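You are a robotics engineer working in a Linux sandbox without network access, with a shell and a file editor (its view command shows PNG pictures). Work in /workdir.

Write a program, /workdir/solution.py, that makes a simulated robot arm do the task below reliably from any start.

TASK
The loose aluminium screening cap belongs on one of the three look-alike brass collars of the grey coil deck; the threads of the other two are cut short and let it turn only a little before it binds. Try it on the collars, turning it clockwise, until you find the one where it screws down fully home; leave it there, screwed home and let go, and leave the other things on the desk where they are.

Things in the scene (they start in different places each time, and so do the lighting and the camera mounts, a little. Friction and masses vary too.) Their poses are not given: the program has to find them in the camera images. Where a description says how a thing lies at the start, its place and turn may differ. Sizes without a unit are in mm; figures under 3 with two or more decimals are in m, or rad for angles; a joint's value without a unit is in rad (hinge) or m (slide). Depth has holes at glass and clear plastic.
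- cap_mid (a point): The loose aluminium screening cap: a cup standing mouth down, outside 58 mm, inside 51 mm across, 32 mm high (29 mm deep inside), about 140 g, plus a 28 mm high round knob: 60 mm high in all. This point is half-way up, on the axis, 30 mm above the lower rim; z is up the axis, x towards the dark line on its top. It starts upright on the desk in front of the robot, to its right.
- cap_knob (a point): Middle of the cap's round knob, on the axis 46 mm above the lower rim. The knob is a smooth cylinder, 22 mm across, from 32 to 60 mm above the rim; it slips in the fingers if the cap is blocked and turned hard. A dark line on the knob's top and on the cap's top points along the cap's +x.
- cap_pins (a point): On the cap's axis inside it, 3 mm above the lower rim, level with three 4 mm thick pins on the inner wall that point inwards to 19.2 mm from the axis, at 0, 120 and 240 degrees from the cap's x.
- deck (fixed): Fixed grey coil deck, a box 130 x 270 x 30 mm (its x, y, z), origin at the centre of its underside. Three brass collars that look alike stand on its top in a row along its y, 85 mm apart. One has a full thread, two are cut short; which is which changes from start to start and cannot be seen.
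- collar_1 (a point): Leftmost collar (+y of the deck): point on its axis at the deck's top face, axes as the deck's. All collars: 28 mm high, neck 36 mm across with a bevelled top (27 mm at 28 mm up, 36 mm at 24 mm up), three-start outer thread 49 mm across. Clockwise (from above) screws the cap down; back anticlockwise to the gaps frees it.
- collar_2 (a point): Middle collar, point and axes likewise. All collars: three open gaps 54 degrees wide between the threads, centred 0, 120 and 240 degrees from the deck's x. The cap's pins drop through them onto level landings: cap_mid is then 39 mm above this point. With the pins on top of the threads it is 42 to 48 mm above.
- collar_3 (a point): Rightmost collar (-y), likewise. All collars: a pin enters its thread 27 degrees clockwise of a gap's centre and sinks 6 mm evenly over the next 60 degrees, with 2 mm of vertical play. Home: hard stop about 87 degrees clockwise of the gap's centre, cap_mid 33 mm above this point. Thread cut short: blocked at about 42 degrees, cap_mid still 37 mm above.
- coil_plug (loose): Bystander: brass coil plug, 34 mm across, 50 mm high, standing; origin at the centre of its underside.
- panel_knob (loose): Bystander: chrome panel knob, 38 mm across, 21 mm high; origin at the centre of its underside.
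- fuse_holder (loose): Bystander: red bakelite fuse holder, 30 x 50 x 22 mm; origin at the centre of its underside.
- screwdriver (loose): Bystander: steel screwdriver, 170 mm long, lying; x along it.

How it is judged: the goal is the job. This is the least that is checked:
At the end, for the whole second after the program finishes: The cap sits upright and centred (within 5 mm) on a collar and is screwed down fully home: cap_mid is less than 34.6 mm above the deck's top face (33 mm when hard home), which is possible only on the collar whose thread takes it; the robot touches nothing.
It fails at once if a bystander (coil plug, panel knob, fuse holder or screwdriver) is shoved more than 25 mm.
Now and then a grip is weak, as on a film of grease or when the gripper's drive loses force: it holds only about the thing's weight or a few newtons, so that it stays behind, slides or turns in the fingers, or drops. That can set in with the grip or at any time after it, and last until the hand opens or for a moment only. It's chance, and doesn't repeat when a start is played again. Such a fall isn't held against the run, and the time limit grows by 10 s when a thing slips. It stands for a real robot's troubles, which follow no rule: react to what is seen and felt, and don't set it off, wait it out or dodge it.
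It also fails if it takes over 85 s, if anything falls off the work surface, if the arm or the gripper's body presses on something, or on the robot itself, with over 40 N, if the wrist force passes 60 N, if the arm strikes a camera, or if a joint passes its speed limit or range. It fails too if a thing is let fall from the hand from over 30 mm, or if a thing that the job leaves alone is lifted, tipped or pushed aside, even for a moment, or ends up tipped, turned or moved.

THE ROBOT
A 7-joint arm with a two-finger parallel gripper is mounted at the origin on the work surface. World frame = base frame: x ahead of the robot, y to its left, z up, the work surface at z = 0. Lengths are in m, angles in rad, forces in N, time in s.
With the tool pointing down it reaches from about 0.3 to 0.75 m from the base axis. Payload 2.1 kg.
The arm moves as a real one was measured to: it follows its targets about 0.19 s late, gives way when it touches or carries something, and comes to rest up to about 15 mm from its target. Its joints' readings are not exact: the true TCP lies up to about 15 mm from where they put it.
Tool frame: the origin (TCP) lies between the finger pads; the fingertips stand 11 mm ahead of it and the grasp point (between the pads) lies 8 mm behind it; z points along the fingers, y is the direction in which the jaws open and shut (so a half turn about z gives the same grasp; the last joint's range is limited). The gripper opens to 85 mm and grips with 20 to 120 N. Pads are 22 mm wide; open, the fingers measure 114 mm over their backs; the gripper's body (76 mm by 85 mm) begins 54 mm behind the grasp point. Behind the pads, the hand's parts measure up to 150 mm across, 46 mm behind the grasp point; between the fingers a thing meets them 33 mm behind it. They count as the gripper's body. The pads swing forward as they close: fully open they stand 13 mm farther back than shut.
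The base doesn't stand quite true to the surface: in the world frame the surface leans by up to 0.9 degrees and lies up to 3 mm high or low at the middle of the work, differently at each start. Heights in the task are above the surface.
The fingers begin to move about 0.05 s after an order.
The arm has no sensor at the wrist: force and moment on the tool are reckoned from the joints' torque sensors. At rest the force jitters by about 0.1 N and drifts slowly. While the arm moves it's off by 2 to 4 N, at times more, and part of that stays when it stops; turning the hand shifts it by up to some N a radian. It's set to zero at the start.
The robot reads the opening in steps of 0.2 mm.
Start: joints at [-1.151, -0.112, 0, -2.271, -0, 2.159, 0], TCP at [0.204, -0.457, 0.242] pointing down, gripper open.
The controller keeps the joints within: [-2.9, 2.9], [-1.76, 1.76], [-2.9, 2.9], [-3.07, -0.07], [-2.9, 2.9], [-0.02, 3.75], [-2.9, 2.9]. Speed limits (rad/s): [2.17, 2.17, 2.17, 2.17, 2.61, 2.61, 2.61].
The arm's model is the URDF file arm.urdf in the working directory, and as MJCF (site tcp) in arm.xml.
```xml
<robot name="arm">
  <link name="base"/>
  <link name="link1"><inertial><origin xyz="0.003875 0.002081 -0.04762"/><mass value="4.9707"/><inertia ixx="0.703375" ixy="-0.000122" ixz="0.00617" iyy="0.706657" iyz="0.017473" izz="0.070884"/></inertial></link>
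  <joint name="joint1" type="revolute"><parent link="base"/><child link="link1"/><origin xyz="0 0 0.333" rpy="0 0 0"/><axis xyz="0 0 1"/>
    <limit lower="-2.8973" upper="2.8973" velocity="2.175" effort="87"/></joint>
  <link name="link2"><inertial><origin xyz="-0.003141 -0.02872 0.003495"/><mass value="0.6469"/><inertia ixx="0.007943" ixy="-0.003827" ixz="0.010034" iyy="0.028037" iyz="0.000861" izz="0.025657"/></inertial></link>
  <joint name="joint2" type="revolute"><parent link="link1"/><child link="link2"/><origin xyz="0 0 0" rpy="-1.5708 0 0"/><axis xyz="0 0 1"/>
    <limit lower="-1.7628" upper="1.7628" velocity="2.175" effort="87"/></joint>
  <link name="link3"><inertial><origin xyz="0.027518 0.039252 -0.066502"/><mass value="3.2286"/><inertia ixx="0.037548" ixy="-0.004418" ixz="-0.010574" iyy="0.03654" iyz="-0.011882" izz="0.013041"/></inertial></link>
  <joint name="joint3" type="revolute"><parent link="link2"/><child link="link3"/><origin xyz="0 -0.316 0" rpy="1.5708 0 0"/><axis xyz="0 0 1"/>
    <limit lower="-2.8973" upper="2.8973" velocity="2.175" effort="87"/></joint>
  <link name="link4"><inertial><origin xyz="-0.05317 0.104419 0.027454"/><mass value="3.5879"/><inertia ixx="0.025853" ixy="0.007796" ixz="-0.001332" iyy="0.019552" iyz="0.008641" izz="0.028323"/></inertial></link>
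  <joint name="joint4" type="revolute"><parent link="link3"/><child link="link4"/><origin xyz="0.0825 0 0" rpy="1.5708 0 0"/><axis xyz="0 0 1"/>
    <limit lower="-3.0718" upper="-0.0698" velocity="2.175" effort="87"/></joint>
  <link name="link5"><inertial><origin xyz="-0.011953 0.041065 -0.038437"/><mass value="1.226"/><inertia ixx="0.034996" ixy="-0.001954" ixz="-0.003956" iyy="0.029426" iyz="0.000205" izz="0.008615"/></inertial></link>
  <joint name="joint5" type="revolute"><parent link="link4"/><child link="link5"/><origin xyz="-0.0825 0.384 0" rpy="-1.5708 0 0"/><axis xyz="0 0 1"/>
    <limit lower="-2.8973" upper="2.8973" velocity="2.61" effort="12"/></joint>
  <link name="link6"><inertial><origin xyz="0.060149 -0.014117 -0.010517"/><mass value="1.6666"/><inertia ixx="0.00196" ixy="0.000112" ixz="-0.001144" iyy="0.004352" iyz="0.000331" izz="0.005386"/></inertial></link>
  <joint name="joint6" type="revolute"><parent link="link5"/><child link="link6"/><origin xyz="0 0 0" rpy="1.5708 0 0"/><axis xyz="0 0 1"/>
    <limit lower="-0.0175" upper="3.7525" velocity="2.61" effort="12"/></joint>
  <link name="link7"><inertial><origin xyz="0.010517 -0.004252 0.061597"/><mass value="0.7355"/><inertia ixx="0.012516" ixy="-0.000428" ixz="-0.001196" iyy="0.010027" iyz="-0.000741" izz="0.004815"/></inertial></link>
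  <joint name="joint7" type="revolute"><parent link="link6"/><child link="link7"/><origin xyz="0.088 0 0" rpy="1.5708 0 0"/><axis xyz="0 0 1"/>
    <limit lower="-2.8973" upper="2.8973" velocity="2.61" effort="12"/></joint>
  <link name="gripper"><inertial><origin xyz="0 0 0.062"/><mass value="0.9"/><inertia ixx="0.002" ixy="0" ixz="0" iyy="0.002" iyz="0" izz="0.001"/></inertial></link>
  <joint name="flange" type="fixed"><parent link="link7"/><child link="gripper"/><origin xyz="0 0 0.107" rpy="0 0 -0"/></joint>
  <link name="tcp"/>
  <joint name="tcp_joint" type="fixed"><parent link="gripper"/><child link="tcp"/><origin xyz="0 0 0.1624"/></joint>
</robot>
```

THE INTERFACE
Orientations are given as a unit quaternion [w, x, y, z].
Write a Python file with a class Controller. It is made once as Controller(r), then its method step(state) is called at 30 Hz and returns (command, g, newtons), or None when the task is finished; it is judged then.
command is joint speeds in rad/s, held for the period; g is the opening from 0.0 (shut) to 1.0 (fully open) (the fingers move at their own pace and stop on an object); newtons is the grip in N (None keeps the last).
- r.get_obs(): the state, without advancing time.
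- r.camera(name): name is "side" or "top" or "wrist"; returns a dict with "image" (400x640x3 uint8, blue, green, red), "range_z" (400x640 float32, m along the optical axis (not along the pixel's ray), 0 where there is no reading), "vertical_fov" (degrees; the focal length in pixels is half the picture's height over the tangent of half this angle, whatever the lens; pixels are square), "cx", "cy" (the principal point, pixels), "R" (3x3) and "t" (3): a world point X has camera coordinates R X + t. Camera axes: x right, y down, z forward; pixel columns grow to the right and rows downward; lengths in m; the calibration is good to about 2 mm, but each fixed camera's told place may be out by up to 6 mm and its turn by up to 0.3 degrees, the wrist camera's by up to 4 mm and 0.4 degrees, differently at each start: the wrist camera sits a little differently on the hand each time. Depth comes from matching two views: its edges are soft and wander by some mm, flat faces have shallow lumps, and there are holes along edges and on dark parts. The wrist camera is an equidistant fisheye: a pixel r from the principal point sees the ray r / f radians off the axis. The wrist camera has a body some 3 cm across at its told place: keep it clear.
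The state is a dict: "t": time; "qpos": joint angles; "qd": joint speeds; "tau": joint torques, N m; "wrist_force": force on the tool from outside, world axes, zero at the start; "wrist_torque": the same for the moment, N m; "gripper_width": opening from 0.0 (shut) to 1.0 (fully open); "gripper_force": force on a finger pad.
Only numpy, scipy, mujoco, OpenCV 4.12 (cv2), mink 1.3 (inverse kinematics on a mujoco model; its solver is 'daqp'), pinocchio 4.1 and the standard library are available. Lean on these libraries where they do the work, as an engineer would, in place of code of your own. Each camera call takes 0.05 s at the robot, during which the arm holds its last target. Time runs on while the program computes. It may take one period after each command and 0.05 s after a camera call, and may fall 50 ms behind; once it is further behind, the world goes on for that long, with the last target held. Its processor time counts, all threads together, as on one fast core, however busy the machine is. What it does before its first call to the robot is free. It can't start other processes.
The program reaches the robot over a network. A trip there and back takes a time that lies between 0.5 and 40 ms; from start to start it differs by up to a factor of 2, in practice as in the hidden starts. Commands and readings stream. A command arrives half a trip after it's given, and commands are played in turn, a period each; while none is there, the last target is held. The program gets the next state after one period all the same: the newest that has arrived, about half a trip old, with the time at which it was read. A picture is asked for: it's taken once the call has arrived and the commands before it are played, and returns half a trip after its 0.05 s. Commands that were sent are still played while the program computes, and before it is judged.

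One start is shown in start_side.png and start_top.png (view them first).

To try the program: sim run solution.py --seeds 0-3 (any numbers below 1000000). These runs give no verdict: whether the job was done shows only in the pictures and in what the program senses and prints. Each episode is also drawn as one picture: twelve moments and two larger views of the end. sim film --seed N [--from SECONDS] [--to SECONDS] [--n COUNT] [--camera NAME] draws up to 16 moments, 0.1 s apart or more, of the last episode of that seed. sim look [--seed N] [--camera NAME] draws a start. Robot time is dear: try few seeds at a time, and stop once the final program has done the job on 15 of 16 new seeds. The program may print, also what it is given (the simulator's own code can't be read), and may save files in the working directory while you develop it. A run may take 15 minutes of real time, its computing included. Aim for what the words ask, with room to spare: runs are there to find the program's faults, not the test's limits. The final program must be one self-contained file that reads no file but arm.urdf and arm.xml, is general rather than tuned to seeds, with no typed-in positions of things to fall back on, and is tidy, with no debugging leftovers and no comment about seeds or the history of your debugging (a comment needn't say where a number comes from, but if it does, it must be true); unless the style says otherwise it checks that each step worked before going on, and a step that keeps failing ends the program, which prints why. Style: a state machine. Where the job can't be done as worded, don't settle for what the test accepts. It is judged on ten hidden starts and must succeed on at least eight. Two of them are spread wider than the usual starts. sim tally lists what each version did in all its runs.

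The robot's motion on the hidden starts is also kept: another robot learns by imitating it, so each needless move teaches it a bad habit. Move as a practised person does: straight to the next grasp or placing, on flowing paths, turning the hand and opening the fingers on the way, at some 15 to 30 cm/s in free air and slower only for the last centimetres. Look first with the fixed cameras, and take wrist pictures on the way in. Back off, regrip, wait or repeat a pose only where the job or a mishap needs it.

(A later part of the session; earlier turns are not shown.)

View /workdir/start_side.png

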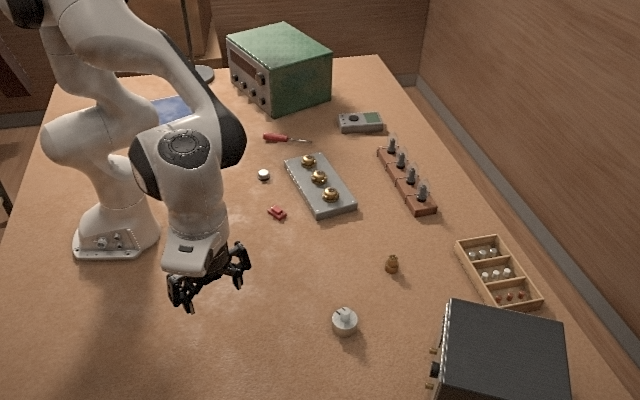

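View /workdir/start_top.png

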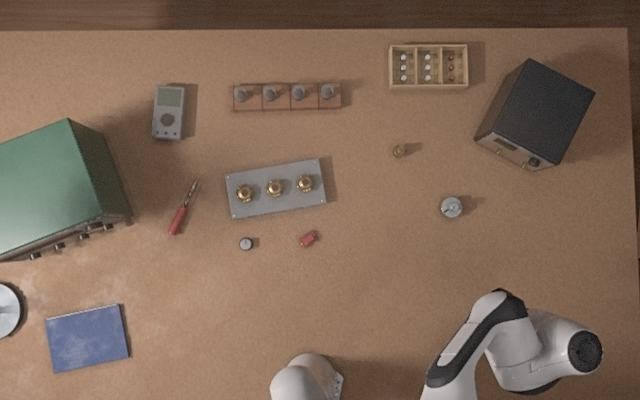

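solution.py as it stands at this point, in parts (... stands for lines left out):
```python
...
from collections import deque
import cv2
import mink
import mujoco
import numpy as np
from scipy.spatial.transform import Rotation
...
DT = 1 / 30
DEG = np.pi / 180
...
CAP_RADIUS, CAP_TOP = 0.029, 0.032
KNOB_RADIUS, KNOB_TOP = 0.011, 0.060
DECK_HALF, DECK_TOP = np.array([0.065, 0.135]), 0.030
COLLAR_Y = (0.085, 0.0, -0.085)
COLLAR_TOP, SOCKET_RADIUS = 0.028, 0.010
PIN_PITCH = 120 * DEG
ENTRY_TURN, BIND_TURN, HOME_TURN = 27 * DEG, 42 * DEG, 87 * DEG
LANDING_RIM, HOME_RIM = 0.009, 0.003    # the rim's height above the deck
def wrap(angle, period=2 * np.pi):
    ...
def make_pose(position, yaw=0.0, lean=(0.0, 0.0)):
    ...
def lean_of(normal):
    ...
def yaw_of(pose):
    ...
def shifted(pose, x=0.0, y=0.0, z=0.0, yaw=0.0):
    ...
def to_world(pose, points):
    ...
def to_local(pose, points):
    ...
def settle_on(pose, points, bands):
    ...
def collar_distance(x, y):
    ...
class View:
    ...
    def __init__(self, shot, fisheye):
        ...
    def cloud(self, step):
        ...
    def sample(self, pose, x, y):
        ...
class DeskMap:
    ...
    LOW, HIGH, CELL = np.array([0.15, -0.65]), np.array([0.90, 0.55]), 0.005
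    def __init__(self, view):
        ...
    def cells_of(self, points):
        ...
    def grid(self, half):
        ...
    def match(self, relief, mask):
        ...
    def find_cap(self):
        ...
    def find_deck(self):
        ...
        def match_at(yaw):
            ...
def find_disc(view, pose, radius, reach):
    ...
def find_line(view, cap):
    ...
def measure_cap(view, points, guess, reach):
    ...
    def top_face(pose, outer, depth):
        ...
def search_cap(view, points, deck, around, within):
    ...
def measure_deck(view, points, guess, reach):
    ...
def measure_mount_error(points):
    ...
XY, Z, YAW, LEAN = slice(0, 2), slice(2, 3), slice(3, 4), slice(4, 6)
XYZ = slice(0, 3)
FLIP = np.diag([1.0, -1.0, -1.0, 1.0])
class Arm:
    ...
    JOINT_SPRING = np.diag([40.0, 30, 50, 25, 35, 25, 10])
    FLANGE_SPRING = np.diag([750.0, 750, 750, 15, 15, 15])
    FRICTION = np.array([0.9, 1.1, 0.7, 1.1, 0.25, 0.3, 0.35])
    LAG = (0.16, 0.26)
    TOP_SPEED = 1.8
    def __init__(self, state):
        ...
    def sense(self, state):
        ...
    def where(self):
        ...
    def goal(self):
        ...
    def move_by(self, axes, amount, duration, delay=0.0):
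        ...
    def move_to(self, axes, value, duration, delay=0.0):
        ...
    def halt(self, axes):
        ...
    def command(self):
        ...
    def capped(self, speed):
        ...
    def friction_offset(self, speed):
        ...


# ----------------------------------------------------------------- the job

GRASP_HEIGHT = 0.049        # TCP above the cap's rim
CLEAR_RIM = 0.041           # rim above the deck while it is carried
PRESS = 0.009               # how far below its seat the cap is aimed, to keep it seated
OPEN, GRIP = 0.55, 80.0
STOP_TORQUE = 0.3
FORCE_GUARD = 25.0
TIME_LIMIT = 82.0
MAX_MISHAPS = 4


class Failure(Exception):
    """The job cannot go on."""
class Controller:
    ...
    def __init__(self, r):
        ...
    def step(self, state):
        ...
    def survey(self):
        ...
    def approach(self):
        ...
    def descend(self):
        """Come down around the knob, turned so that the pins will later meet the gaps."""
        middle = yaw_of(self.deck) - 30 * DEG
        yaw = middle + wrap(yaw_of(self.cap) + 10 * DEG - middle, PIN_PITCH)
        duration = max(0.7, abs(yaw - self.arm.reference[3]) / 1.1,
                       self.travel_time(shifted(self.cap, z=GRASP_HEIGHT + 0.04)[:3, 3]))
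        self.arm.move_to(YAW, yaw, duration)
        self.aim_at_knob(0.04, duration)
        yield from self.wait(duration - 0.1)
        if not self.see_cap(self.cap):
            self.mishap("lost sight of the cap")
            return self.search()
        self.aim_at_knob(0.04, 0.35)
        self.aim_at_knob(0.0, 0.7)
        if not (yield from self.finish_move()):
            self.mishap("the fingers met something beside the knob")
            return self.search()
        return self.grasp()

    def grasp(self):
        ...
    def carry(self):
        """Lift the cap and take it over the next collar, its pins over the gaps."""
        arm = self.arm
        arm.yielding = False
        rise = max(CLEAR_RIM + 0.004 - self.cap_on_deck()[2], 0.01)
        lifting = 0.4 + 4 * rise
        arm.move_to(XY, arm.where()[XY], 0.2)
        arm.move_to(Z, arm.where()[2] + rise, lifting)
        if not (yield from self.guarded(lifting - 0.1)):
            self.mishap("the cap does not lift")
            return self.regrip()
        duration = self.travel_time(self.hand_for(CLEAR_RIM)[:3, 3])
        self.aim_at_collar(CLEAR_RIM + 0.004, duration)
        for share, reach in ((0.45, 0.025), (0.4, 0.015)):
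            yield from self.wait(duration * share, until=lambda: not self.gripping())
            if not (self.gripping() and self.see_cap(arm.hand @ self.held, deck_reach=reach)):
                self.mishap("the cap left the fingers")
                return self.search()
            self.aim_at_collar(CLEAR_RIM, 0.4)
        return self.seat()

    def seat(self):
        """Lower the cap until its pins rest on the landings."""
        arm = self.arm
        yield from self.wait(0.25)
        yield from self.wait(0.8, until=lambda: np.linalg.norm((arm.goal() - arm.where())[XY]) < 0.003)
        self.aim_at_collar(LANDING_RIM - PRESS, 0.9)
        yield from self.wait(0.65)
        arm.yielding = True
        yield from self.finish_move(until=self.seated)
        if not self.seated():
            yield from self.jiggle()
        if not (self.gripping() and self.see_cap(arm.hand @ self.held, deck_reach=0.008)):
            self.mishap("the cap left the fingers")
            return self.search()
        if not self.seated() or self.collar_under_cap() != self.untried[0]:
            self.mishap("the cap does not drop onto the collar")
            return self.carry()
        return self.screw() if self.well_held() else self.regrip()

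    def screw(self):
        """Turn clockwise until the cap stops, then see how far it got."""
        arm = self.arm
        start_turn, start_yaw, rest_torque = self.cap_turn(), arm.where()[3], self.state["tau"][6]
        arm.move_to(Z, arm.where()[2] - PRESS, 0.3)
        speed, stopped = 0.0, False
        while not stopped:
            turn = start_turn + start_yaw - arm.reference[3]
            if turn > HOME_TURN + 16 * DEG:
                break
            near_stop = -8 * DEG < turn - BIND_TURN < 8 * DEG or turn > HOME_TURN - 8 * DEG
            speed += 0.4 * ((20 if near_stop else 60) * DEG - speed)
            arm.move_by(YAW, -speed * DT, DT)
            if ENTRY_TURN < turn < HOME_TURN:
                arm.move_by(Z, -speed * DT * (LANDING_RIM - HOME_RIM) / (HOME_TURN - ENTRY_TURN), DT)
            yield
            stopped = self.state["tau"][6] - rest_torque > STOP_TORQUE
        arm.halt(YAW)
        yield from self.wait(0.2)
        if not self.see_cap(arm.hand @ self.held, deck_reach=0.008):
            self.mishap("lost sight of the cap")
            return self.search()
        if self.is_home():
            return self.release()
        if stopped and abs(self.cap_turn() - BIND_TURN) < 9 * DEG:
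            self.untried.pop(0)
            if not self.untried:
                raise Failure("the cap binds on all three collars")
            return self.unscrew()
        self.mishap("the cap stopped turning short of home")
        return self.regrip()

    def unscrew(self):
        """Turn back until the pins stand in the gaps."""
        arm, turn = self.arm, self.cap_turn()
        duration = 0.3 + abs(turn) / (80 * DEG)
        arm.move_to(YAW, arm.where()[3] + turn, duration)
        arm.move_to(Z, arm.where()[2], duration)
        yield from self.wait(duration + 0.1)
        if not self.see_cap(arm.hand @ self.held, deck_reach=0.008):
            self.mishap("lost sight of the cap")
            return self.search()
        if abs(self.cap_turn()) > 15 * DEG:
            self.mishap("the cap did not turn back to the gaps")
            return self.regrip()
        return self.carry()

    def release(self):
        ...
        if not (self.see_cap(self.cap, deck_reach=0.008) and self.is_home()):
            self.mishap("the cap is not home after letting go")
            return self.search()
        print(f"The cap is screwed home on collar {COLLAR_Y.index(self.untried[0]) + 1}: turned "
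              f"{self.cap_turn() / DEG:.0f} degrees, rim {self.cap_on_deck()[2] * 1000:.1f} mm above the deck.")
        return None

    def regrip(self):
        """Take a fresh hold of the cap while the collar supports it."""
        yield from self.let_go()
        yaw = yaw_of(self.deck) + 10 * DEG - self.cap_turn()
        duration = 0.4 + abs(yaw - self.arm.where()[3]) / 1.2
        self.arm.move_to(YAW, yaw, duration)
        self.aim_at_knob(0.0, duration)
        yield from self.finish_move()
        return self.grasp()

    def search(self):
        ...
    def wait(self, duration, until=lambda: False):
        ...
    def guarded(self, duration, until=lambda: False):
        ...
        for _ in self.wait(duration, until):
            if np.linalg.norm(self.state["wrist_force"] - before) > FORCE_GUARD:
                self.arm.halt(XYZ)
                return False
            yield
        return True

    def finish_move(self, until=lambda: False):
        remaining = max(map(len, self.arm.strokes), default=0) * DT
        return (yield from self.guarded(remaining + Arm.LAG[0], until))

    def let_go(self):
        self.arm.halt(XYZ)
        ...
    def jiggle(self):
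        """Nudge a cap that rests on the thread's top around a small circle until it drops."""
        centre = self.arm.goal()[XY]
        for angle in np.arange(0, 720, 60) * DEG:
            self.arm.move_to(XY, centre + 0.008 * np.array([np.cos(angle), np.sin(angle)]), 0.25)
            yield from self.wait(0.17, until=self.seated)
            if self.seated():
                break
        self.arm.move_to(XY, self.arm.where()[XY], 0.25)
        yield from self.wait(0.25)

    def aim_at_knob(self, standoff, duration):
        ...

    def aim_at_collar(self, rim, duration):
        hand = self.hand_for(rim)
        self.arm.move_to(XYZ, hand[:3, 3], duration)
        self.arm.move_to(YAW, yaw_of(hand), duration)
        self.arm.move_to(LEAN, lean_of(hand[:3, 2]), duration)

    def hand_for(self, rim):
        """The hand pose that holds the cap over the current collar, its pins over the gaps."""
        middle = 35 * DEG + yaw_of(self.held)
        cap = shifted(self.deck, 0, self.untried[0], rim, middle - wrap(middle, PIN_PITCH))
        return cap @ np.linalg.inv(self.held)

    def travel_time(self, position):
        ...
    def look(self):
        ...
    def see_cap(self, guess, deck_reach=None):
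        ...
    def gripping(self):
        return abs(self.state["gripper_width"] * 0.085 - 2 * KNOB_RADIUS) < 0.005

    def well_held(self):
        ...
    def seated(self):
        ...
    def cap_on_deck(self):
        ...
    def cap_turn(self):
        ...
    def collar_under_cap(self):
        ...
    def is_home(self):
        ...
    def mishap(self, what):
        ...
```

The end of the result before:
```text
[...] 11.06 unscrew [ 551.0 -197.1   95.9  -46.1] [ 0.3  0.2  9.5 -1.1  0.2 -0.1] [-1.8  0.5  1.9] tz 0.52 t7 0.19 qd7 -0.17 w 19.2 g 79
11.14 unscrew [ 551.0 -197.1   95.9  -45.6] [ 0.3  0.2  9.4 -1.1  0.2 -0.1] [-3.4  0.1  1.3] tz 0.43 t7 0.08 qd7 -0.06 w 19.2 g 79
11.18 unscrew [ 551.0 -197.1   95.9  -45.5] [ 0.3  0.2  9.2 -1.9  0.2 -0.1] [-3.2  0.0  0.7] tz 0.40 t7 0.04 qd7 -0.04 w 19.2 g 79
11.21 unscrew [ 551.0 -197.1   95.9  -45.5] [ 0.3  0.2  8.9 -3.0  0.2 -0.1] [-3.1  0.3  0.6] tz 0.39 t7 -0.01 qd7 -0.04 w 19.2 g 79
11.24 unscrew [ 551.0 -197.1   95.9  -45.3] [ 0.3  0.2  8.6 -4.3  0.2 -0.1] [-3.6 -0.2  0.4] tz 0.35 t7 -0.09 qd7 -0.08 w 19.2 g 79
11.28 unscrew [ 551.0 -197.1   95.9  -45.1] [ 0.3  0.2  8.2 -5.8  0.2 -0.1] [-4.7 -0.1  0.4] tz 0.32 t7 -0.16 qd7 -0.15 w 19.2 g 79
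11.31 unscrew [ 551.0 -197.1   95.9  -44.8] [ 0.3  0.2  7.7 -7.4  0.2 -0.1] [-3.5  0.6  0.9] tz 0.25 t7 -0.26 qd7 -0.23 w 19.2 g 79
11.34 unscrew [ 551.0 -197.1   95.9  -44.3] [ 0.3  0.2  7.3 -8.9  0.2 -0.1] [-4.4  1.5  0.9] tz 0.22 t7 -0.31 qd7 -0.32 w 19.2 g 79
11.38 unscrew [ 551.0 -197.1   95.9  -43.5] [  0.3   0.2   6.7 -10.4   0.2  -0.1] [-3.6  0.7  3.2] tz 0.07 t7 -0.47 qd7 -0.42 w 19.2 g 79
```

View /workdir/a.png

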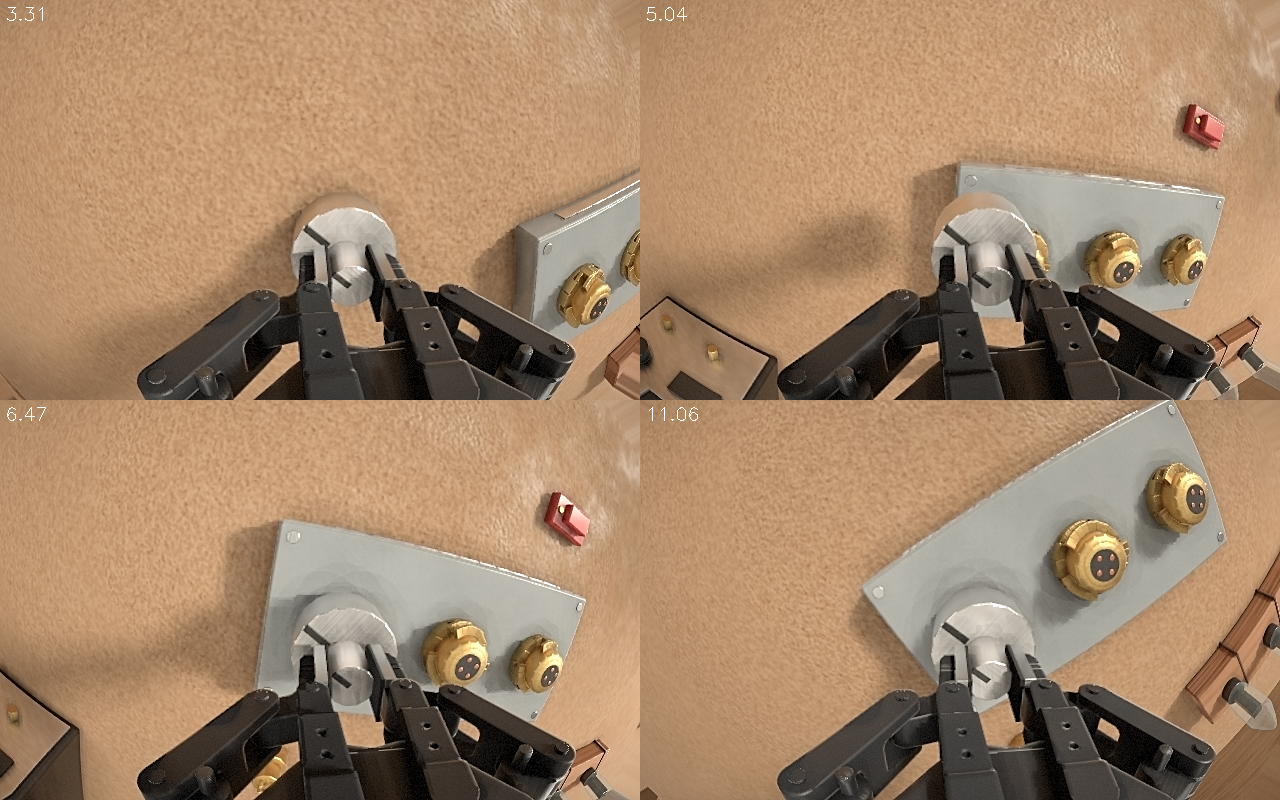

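```bash
cd /workdir; cat > ed.py <<'E'
def rep(*pairs):
    s=open('solution.py').read()
    for a,b in pairs:
        assert s.count(a)==1,(s.count(a),a); s=s.replace(a,b)
    open('solution.py','w').write(s)
    open('dev.py','w').write(s+'VERB=1\n'+open('dbg.py').read())
E
python - <<'E'
from ed import rep
rep(('''start_turn, start_yaw, rest_torque = self.cap_turn(), arm.where()[3], self.state["tau"][6]
''','''start_turn, start_yaw, start_hold = self.cap_turn(), arm.where()[3], yaw_of(self.held)
        torques = deque(maxlen=30)
'''),
('''            stopped = self.state["tau"][6] - rest_torque > STOP_TORQUE
''','''            torques.append(self.state["wrist_torque"][2])
            stopped = min(list(torques)[-2:]) - np.median(torques) > STOP_TORQUE
'''),
('''        if self.is_home():
            return self.release()
        if stopped and abs(self.cap_turn() - BIND_TURN) < 9 * DEG:
            self.untried.pop(0)
            if not self.untried:
                raise Failure("the cap binds on all three collars")
            return self.unscrew()
        self.mishap("the cap stopped turning short of home")
        return self.regrip()
''','''        if self.is_home() and (stopped or self.cap_turn() > HOME_TURN - 2 * DEG):
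            return self.release()
        if stopped and abs(self.cap_turn() - BIND_TURN) < 5 * DEG:
            self.untried.pop(0)
            if not self.untried:
                raise Failure("the cap binds on all three collars")
            return self.unscrew()
        if abs(wrap(yaw_of(self.held) - start_hold)) > 8 * DEG:
            self.mishap("the knob turned in the fingers")
            return self.regrip()
        self.mishap("the cap caught short of a stop")
        return self.carry() if abs(self.cap_turn()) < FREE_TURN else self.screw()
'''),
('abs(self.cap_turn()) > 15 * DEG','abs(self.cap_turn()) > FREE_TURN'),
('STOP_TORQUE = 0.3\n','FREE_TURN = 15 * DEG        # this near the gaps\' centres the pins lift out\nSTOP_TORQUE = 0.3\n'),
('''        yield from self.wait(0.25)
        yield from self.wait(0.8, until=lambda: np.linalg.norm((arm.goal() - arm.where())[XY]) < 0.003)
''','''        yield from self.wait(1.0, until=lambda: np.linalg.norm((arm.goal() - arm.where())[XY]) < 0.010)
'''),
('''            yield from self.jiggle()
''','''            yield from self.jiggle()
        yield from self.wait(0.07)
'''),
('''        yield from self.finish_move(until=self.seated)
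''','''        yield from self.guarded(0.8, until=self.seated)
'''),
('''    def finish_move(self, until=lambda: False):''','''    def finish_move(self):'''),
('Arm.LAG[0], until))','Arm.LAG[0]))'),
('''abs(self.state["gripper_width"] * 0.085 - 2 * KNOB_RADIUS) < 0.005''','''abs(self.state["gripper_width"] * FULL_OPENING - 2 * KNOB_RADIUS) < 0.007'''),
('OPEN, GRIP = 0.55, 80.0','FULL_OPENING, OPEN, GRIP = 0.085, 0.55, 80.0'),
('''self.guarded(lifting - 0.1)):
            self.mishap("the cap does not lift")
            return self.regrip()
''','''self.guarded(lifting - 0.1, until=lambda: not self.gripping())):
            self.mishap("the cap does not lift")
            return self.regrip()
        if not (self.gripping() and self.see_cap(arm.hand @ self.held)):
            self.mishap("the cap stayed behind")
            return self.search()
        if not self.well_held():
            self.mishap("the cap slid in the fingers")
            return self.put_back(rest)
'''),
('''        arm = self.arm
        arm.yielding = False
        rise''','''        arm, rest = self.arm, self.cap
        arm.yielding = False
        rise'''),
('''    def regrip(self):
        """Take a fresh hold of the cap while the collar supports it."""
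        yield from self.let_go()
        yaw = yaw_of(self.deck) + 10 * DEG - self.cap_turn()
        duration = 0.4 + abs(yaw - self.arm.where()[3]) / 1.2
''','''    def put_back(self, rest):
        """Lower a badly held cap to where it was lifted from."""
        self.arm.halt(XYZ)
        self.arm.move_to(Z, (rest @ np.linalg.inv(self.held))[2, 3] - 0.002, 0.6)
        yield from self.finish_move()
        self.cap = rest
        return self.regrip()

    def regrip(self):
        """Take a fresh hold of the cap where it stands."""
        yield from self.let_go()
        if not self.see_cap(self.cap):
            return self.search()
        yaw = self.grasp_yaw()
        duration = 0.5 + abs(yaw - self.arm.where()[3]) / 1.2
'''),
('''            self.mishap("the cap stayed behind")
            return self.search()''','''            self.mishap("the cap stayed behind")
            return self.regrip()'''),
('''        middle = yaw_of(self.deck) - 30 * DEG
        yaw = middle + wrap(yaw_of(self.cap) + 10 * DEG - middle, PIN_PITCH)
''','''        yaw = self.grasp_yaw()
'''),
('''Come down around the knob, turned so that the pins will later meet the gaps.''','''Come down around the knob, turning the hand and taking a close look on the way.'''),
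('''    def hand_for(self''','''    def grasp_yaw(self):
        """The yaw to grasp at, so that the hand is about square to the deck when the pins meet the gaps."""
        middle = yaw_of(self.deck) - 30 * DEG
        return middle + wrap(yaw_of(self.cap) + 15 * DEG - middle, PIN_PITCH)

    def hand_for(self'''),
)
E
sim run dev.py --seeds 0-2
```

```text
seed 0: ran (17.62 s)
  peaks (forces smoothed over 0.04 s; joint_speed as a share of its limit): {'wrist_N': 9.31, 'joint_speed': 0.47}
  printed:
    0.00 approach
    1.20 descend
       1.93 see True held [   7.5   -5.1 -100.6 -121.6   -0.9   -0.6] rel [ -83.4 -270.1  -23.9] turn 22.6 deck [ 567.6 -107.7   32.   -16.     0.4    0.1] 0.77 0.78
    2.84 grasp
       3.21 see True held [   1.5    0.1  -47.4 -135.5   -0.2   -0.3] rel [ -82.1 -268.9  -24.2] turn 23.4 deck [ 567.6 -107.7   32.   -16.     0.4    0.1] 0.45 0.45
    3.21 carry
       3.83 see True held [   2.4    0.4  -46.9 -135.1   -0.1   -1.6] rel [ -79.5 -269.5    9.1] turn 23.0 deck [ 567.6 -107.7   32.   -16.     0.4    0.1] 0.42 0.42
       4.44 see True held [   1.9   -0.   -47.2 -135.6   -0.5   -0.8] rel [ -77.2 -216.8   37.1] turn 21.5 deck [ 564.9 -113.    33.   -12.3   -1.2   -0.3] 0.70 0.89 0.65 0.45 0.45
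       5.00 see True held [   2.2    0.2  -47.  -134.8   -0.4   -1.2] rel [ -26.  -116.9   37.6] turn 4.6 deck [ 568.9 -114.8   35.8  -12.3   -1.2   -0.7] 0.89 0.65 0.15 0.39 0.39
    5.00 seat
       7.62 see True held [   2.9   -0.   -46.9 -135.9   -0.6   -1.9] rel [  0.5 -84.4   9.4] turn 1.1 deck [ 570.  -114.7   36.4  -12.1   -1.1   -0.7] 0.89 0.70 0.00 0.32 0.32
    7.62 screw
       9.13 see True held [   2.3    0.3  -47.  -134.1   -0.4   -1.4] rel [  0.5 -85.4   7.8] turn 42.2 deck [ 569.7 -114.6   36.5  -12.2   -1.1   -0.4] 0.91 0.94 0.03 0.33 0.33
    9.13 unscrew
       10.12 see True held [   2.7    0.2  -47.  -136.    -0.2   -1.6] rel [  1.7 -84.9   9.3] turn 5.4 deck [ 570.  -114.7   36.5  -12.2   -1.1   -0.7] 0.89 0.93 0.00 0.33 0.33
    10.12 carry
       10.61 see True held [   2.7    0.1  -47.  -136.4   -0.4   -1.4] rel [  2.2 -85.9  18.3] turn 1.9 deck [ 570.  -114.7   36.5  -12.2   -1.1   -0.7] 0.32 0.32
       11.03 see True held [   2.9    0.2  -46.9 -136.    -0.3   -1.6] rel [  3.4 -75.8  43.8] turn 1.0 deck [ 570.4 -116.2   36.7  -12.2   -1.2   -0.7] 0.89 0.92 0.30 0.35 0.35
       11.38 see True held [   2.8    0.2  -47.  -136.7   -0.1   -1.4] rel [ -2.3 -28.5  40.4] turn 0.6 deck [ 572.4 -116.1   38.   -12.2   -1.1   -0.9] 0.92 0.22 0.93 0.26 0.26
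    11.38 seat
       12.46 see True held [   2.4    0.   -47.  -135.7   -0.3   -1.3] rel [-0.4 -0.2  9.2] turn -0.9 deck [ 573.2 -114.8   38.4  -12.1   -1.    -0.9] 0.61 0.00 0.93 0.30 0.30
    12.46 screw
       15.15 see True held [   1.7    0.2  -47.2 -134.2   -0.2   -0.6] rel [-0.1 -0.3  3.3] turn 87.1 deck [ 573.3 -114.2   38.6  -12.1   -0.8   -0.5] 0.94 0.15 0.34 0.34 0.33
    15.15 release
       16.27 see True held [   1.6   -1.4 -109.1 -132.3    0.5    0.4] rel [-0.8  0.4  3.3] turn 84.5 deck [ 573.3 -116.6   38.6  -12.1   -0.9   -0.5] 0.94 0.19 0.30 0.70 0.71
    The cap is screwed home on collar 2: turned 84 degrees, rim 3.3 mm above the deck.
    16.27 None
    log 78917
seed 1: ran (24.8 s, 0.1 s of it while the program computed)
  peaks (forces smoothed over 0.04 s; joint_speed as a share of its limit): {'wrist_N': 8.3, 'joint_speed': 0.56}
  printed:
    0.00 approach
    1.38 descend
       2.03 see True held [   5.3   -1.  -104.6  -30.3   -0.8   -0.4] rel [-224.4 -391.   -18.4] turn 101.5 deck [522.8 167.4  26.3  12.    0.2   0.7] 0.59 0.60
    2.96 grasp
       3.33 see True held [ -4.1   0.2 -51.4 -18.8   0.    0.6] rel [-222.9 -390.   -19. ] turn 105.3 deck [522.8 167.4  26.3  12.    0.2   0.7] 0.41 0.41
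    3.33 carry
       3.94 see True held [ -3.5   0.3 -51.3 -19.4   0.    0.2] rel [-220.4 -393.4   10.3] turn -14.3 deck [522.8 167.4  26.3  12.    0.2   0.7] 0.35 0.35
       4.89 see True held [ -3.8   0.2 -51.4 -18.1   0.2   0.5] rel [-167.7 -278.5   30.5] turn 75.8 deck [520.6 154.9  29.6  14.8  -1.5   0.1] 0.16 0.69 0.72 0.42 0.42
       5.74 see True held [ -3.6  -0.2 -51.3 -15.3  -0.    0.3] rel [ -44.9 -117.8   37.9] turn 13.1 deck [529.5 154.6  34.4  14.5  -1.   -0.5] 0.80 0.88 0.00 0.37 0.38
    5.74 seat
       7.16 see True held [ -3.4   0.5 -51.3 -21.9   0.1   0.2] rel [  0.5 -84.4   8.7] turn 6.6 deck [530.6 154.8  34.6  14.5  -0.8  -0.6] 0.79 0.89 0.00 0.30 0.30
    7.16 screw
       8.84 see True held [ -3.1  -0.4 -51.3 -12.5  -0.2  -0. ] rel [  0.9 -85.4   7.4] turn 44.8 deck [530.5 155.2  34.5  14.5  -0.9  -0.5] 0.85 0.90 0.11 0.33 0.33
    8.84 unscrew
       9.87 see True held [ -3.6   0.6 -51.4 -23.4  -0.1   0.5] rel [  1.2 -84.8   8.7] turn 14.2 deck [530.7 154.8  34.6  14.5  -0.9  -0.7] 0.81 0.88 0.00 0.30 0.31
    9.87 carry
       10.35 see True held [ -3.    0.7 -51.2 -23.    0.2  -0.3] rel [  1.9 -85.3  18. ] turn 10.0 deck [530.7 154.8  34.6  14.5  -0.9  -0.7] 0.30 0.30
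       10.77 see True held [ -3.8   0.9 -51.4 -24.4   0.1   0.5] rel [  2.  -75.2  44. ] turn 9.9 deck [531.7 153.9  35.   14.4  -1.   -0.7] 0.85 0.89 0.22 0.29 0.29
       11.15 see True held [ -3.7   0.6 -51.3 -19.8   0.1   0.1] rel [ -4.2 -23.9  40.7] turn -0.8 deck [533.5 155.5  36.1  14.4  -0.8  -0.7] 0.88 0.00 0.90 0.29 0.29
    11.15 seat
       12.40 see True held [ -3.5   0.5 -51.3 -18.9   0.4   0.3] rel [ 1.  -0.1  8.8] turn -1.0 deck [533.3 156.8  36.2  14.7  -0.7  -0.7] 0.66 0.00 0.91 0.29 0.29
    12.40 screw
       14.12 see True held [ -3.3  -0.3 -51.3 -11.9  -0.    0.4] rel [ 0.6 -0.6  7.5] turn 42.6 deck [533.5 157.3  36.2  14.7  -0.8  -0.6] 0.87 0.06 0.50 0.34 0.34
    14.12 unscrew
       15.10 see True held [ -3.6   0.5 -51.4 -23.7  -0.    0.6] rel [ 1.  -0.2  8.8] turn 15.3 deck [533.5 157.   36.2  14.6  -0.7  -0.6] 0.87 0.01 0.90 0.32 0.33
    15.1 s: the cap did not turn back to the gaps.
    15.10 regrip
       15.36 see True held [ -3.9   0.3 -51.4 -15.5   0.1   0. ] rel [ 0.9 -0.6  8.9] turn 4.7 deck [533.5 157.   36.2  14.6  -0.7  -0.6] 0.36 0.37
    16.07 grasp
       16.44 see True held [ -0.3   1.1 -51.4 -22.    0.8   0.5] rel [0.8 0.5 8.9] turn 11.1 deck [533.5 157.   36.2  14.6  -0.7  -0.6] 0.32 0.33
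    16.44 unscrew
       17.02 see True held [ -0.4   0.9 -51.4 -22.3   0.6   0.4] rel [0.7 0.1 9. ] turn 3.1 deck [533.5 157.1  36.2  14.6  -0.7  -0.6] 0.61 0.00 0.90 0.33 0.33
    17.02 carry
       17.51 see True held [ -0.2   0.8 -51.3 -20.5   0.7   0.2] rel [ 1.3  0.3 19.1] turn -1.8 deck [533.5 157.1  36.2  14.6  -0.7  -0.6] 0.32 0.33
       17.93 see True held [ -0.5   0.7 -51.5 -21.3   0.4   0.8] rel [ 1.   9.9 44.1] turn -1.1 deck [534.5 156.4  36.7  14.5  -0.7  -0.7] 0.88 0.21 0.89 0.30 0.30
       18.31 see True held [ -0.    1.  -51.3 -21.2   0.7   0.1] rel [-5.  61.5 43. ] turn -0.6 deck [536.1 157.9  37.7  14.5  -0.6  -0.8] 0.16 0.90 0.92 0.30 0.30
    18.31 seat
       19.40 see True held [ -0.5   0.8 -51.4 -19.4   0.7   0.6] rel [ 0.6 84.4  8.6] turn -1.6 deck [536.1 159.2  37.5  14.6  -0.5  -0.8] 0.00 0.89 0.89 0.32 0.33
    19.40 screw
       22.28 see True held [ -0.5   0.8 -51.5 -19.8   0.7   0.8] rel [ 0.9 84.7  3. ] turn 94.1 deck [536.1 159.2  37.7  14.6  -0.6  -0.7] 0.20 0.28 0.00 0.32 0.32
    22.28 release
       23.40 see True held [   0.1   -3.8 -111.9  -12.3   -0.8    0.5] rel [ 1.5 83.4  3.2] turn 86.0 deck [536.1 159.2  38.2  14.6  -0.7  -0.7] 0.22 0.45 0.16 0.54 0.54
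    The cap is screwed home on collar 1: turned 86 degrees, rim 3.2 mm above the deck.
    23.40 None
    log 47211
seed 2: ran (13.53 s, 0.09 s of it while the program computed)
  peaks (forces smoothed over 0.04 s; joint_speed as a share of its limit): {'wrist_N': 9.62, 'joint_speed': 0.4}
  printed:
    0.00 approach
    2.12 descend
       2.78 see True held [  8.8  -0.9 -99.9  -7.5  -0.3  -1.3] rel [ 125.3 -254.7  -24.1] turn 36.4 deck [542.4  32.1  31.3 -12.    0.7  -0.1] 0.62 0.62
    3.70 grasp
       4.07 see True held [  2.5   0.7 -48.2 -22.2   0.1  -1. ] rel [ 127.5 -252.9  -23.8] turn 40.6 deck [542.4  32.1  31.3 -12.    0.7  -0.1] 0.41 0.41
    4.07 carry
       4.68 see True held [  3.    0.9 -48.2 -24.6   0.1  -1. ] rel [ 131.2 -253.     9.3] turn 42.7 deck [542.4  32.1  31.3 -12.    0.7  -0.1] 0.38 0.38
       5.30 see True held [  1.9   0.4 -48.6 -20.2  -0.    0.3] rel [ 105.9 -201.7   31.8] turn 28.7 deck [538.2  18.1  30.8 -12.   -0.6  -0.9] 0.41 0.54 0.88 0.40 0.40
       5.86 see True held [  3.6   0.9 -47.9 -23.1   0.3  -1.8] rel [  35.4 -119.8   34.1] turn 13.8 deck [539.   21.6  33.1 -10.1  -0.4  -1. ] 0.79 0.83 0.91 0.37 0.38
    5.86 seat
       8.47 see True held [  2.9   0.5 -48.3 -20.8   0.2  -0.7] rel [  1.3 -82.2   9.3] turn -2.7 deck [539.   21.6  33.9 -10.1  -0.2  -1. ] 0.53 0.30 0.00 0.24 0.25
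    8.47 screw
       10.12 see True held [  2.    0.9 -48.3 -21.8   0.3  -0. ] rel [  0.2 -84.7   8. ] turn 47.9 deck [541.2  23.2  34.  -10.1  -0.2  -1.2] 0.91 0.91 0.00 0.26 0.26
    10.1 s: the cap caught short of a stop.
       10.81 see True held [  3.7   0.6 -48.  -17.7   0.1  -1.3] rel [  0.8 -85.3   8. ] turn 47.8 deck [541.3  23.3  34.  -10.1  -0.2  -1.2] 0.92 0.93 0.00 0.25 0.25
    10.8 s: the cap caught short of a stop.
       11.53 see True held [  3.4   0.8 -48.2 -15.5   0.3  -0.9] rel [  0.5 -85.    7.8] turn 47.9 deck [541.4  23.3  34.1 -10.1  -0.2  -1.2] 0.93 0.92 0.03 0.26 0.26
    11.5 s: the cap caught short of a stop.
       12.18 see True held [  3.    0.7 -48.3 -13.5   0.3  -0.3] rel [  0.2 -84.8   7.8] turn 47.0 deck [541.4  23.3  34.  -10.1  -0.2  -1.2] 0.93 0.93 0.00 0.28 0.28
    Stopped in state 'screw': the cap caught short of a stop (4 times).
    12.18 None
    log 83512
seed 0 drawn, picture: /workdir/pics/film_12_0.png
seed 1 drawn, picture: /workdir/pics/film_12_1.png
seed 2 drawn, picture: /workdir/pics/film_12_2.png
3 run
```

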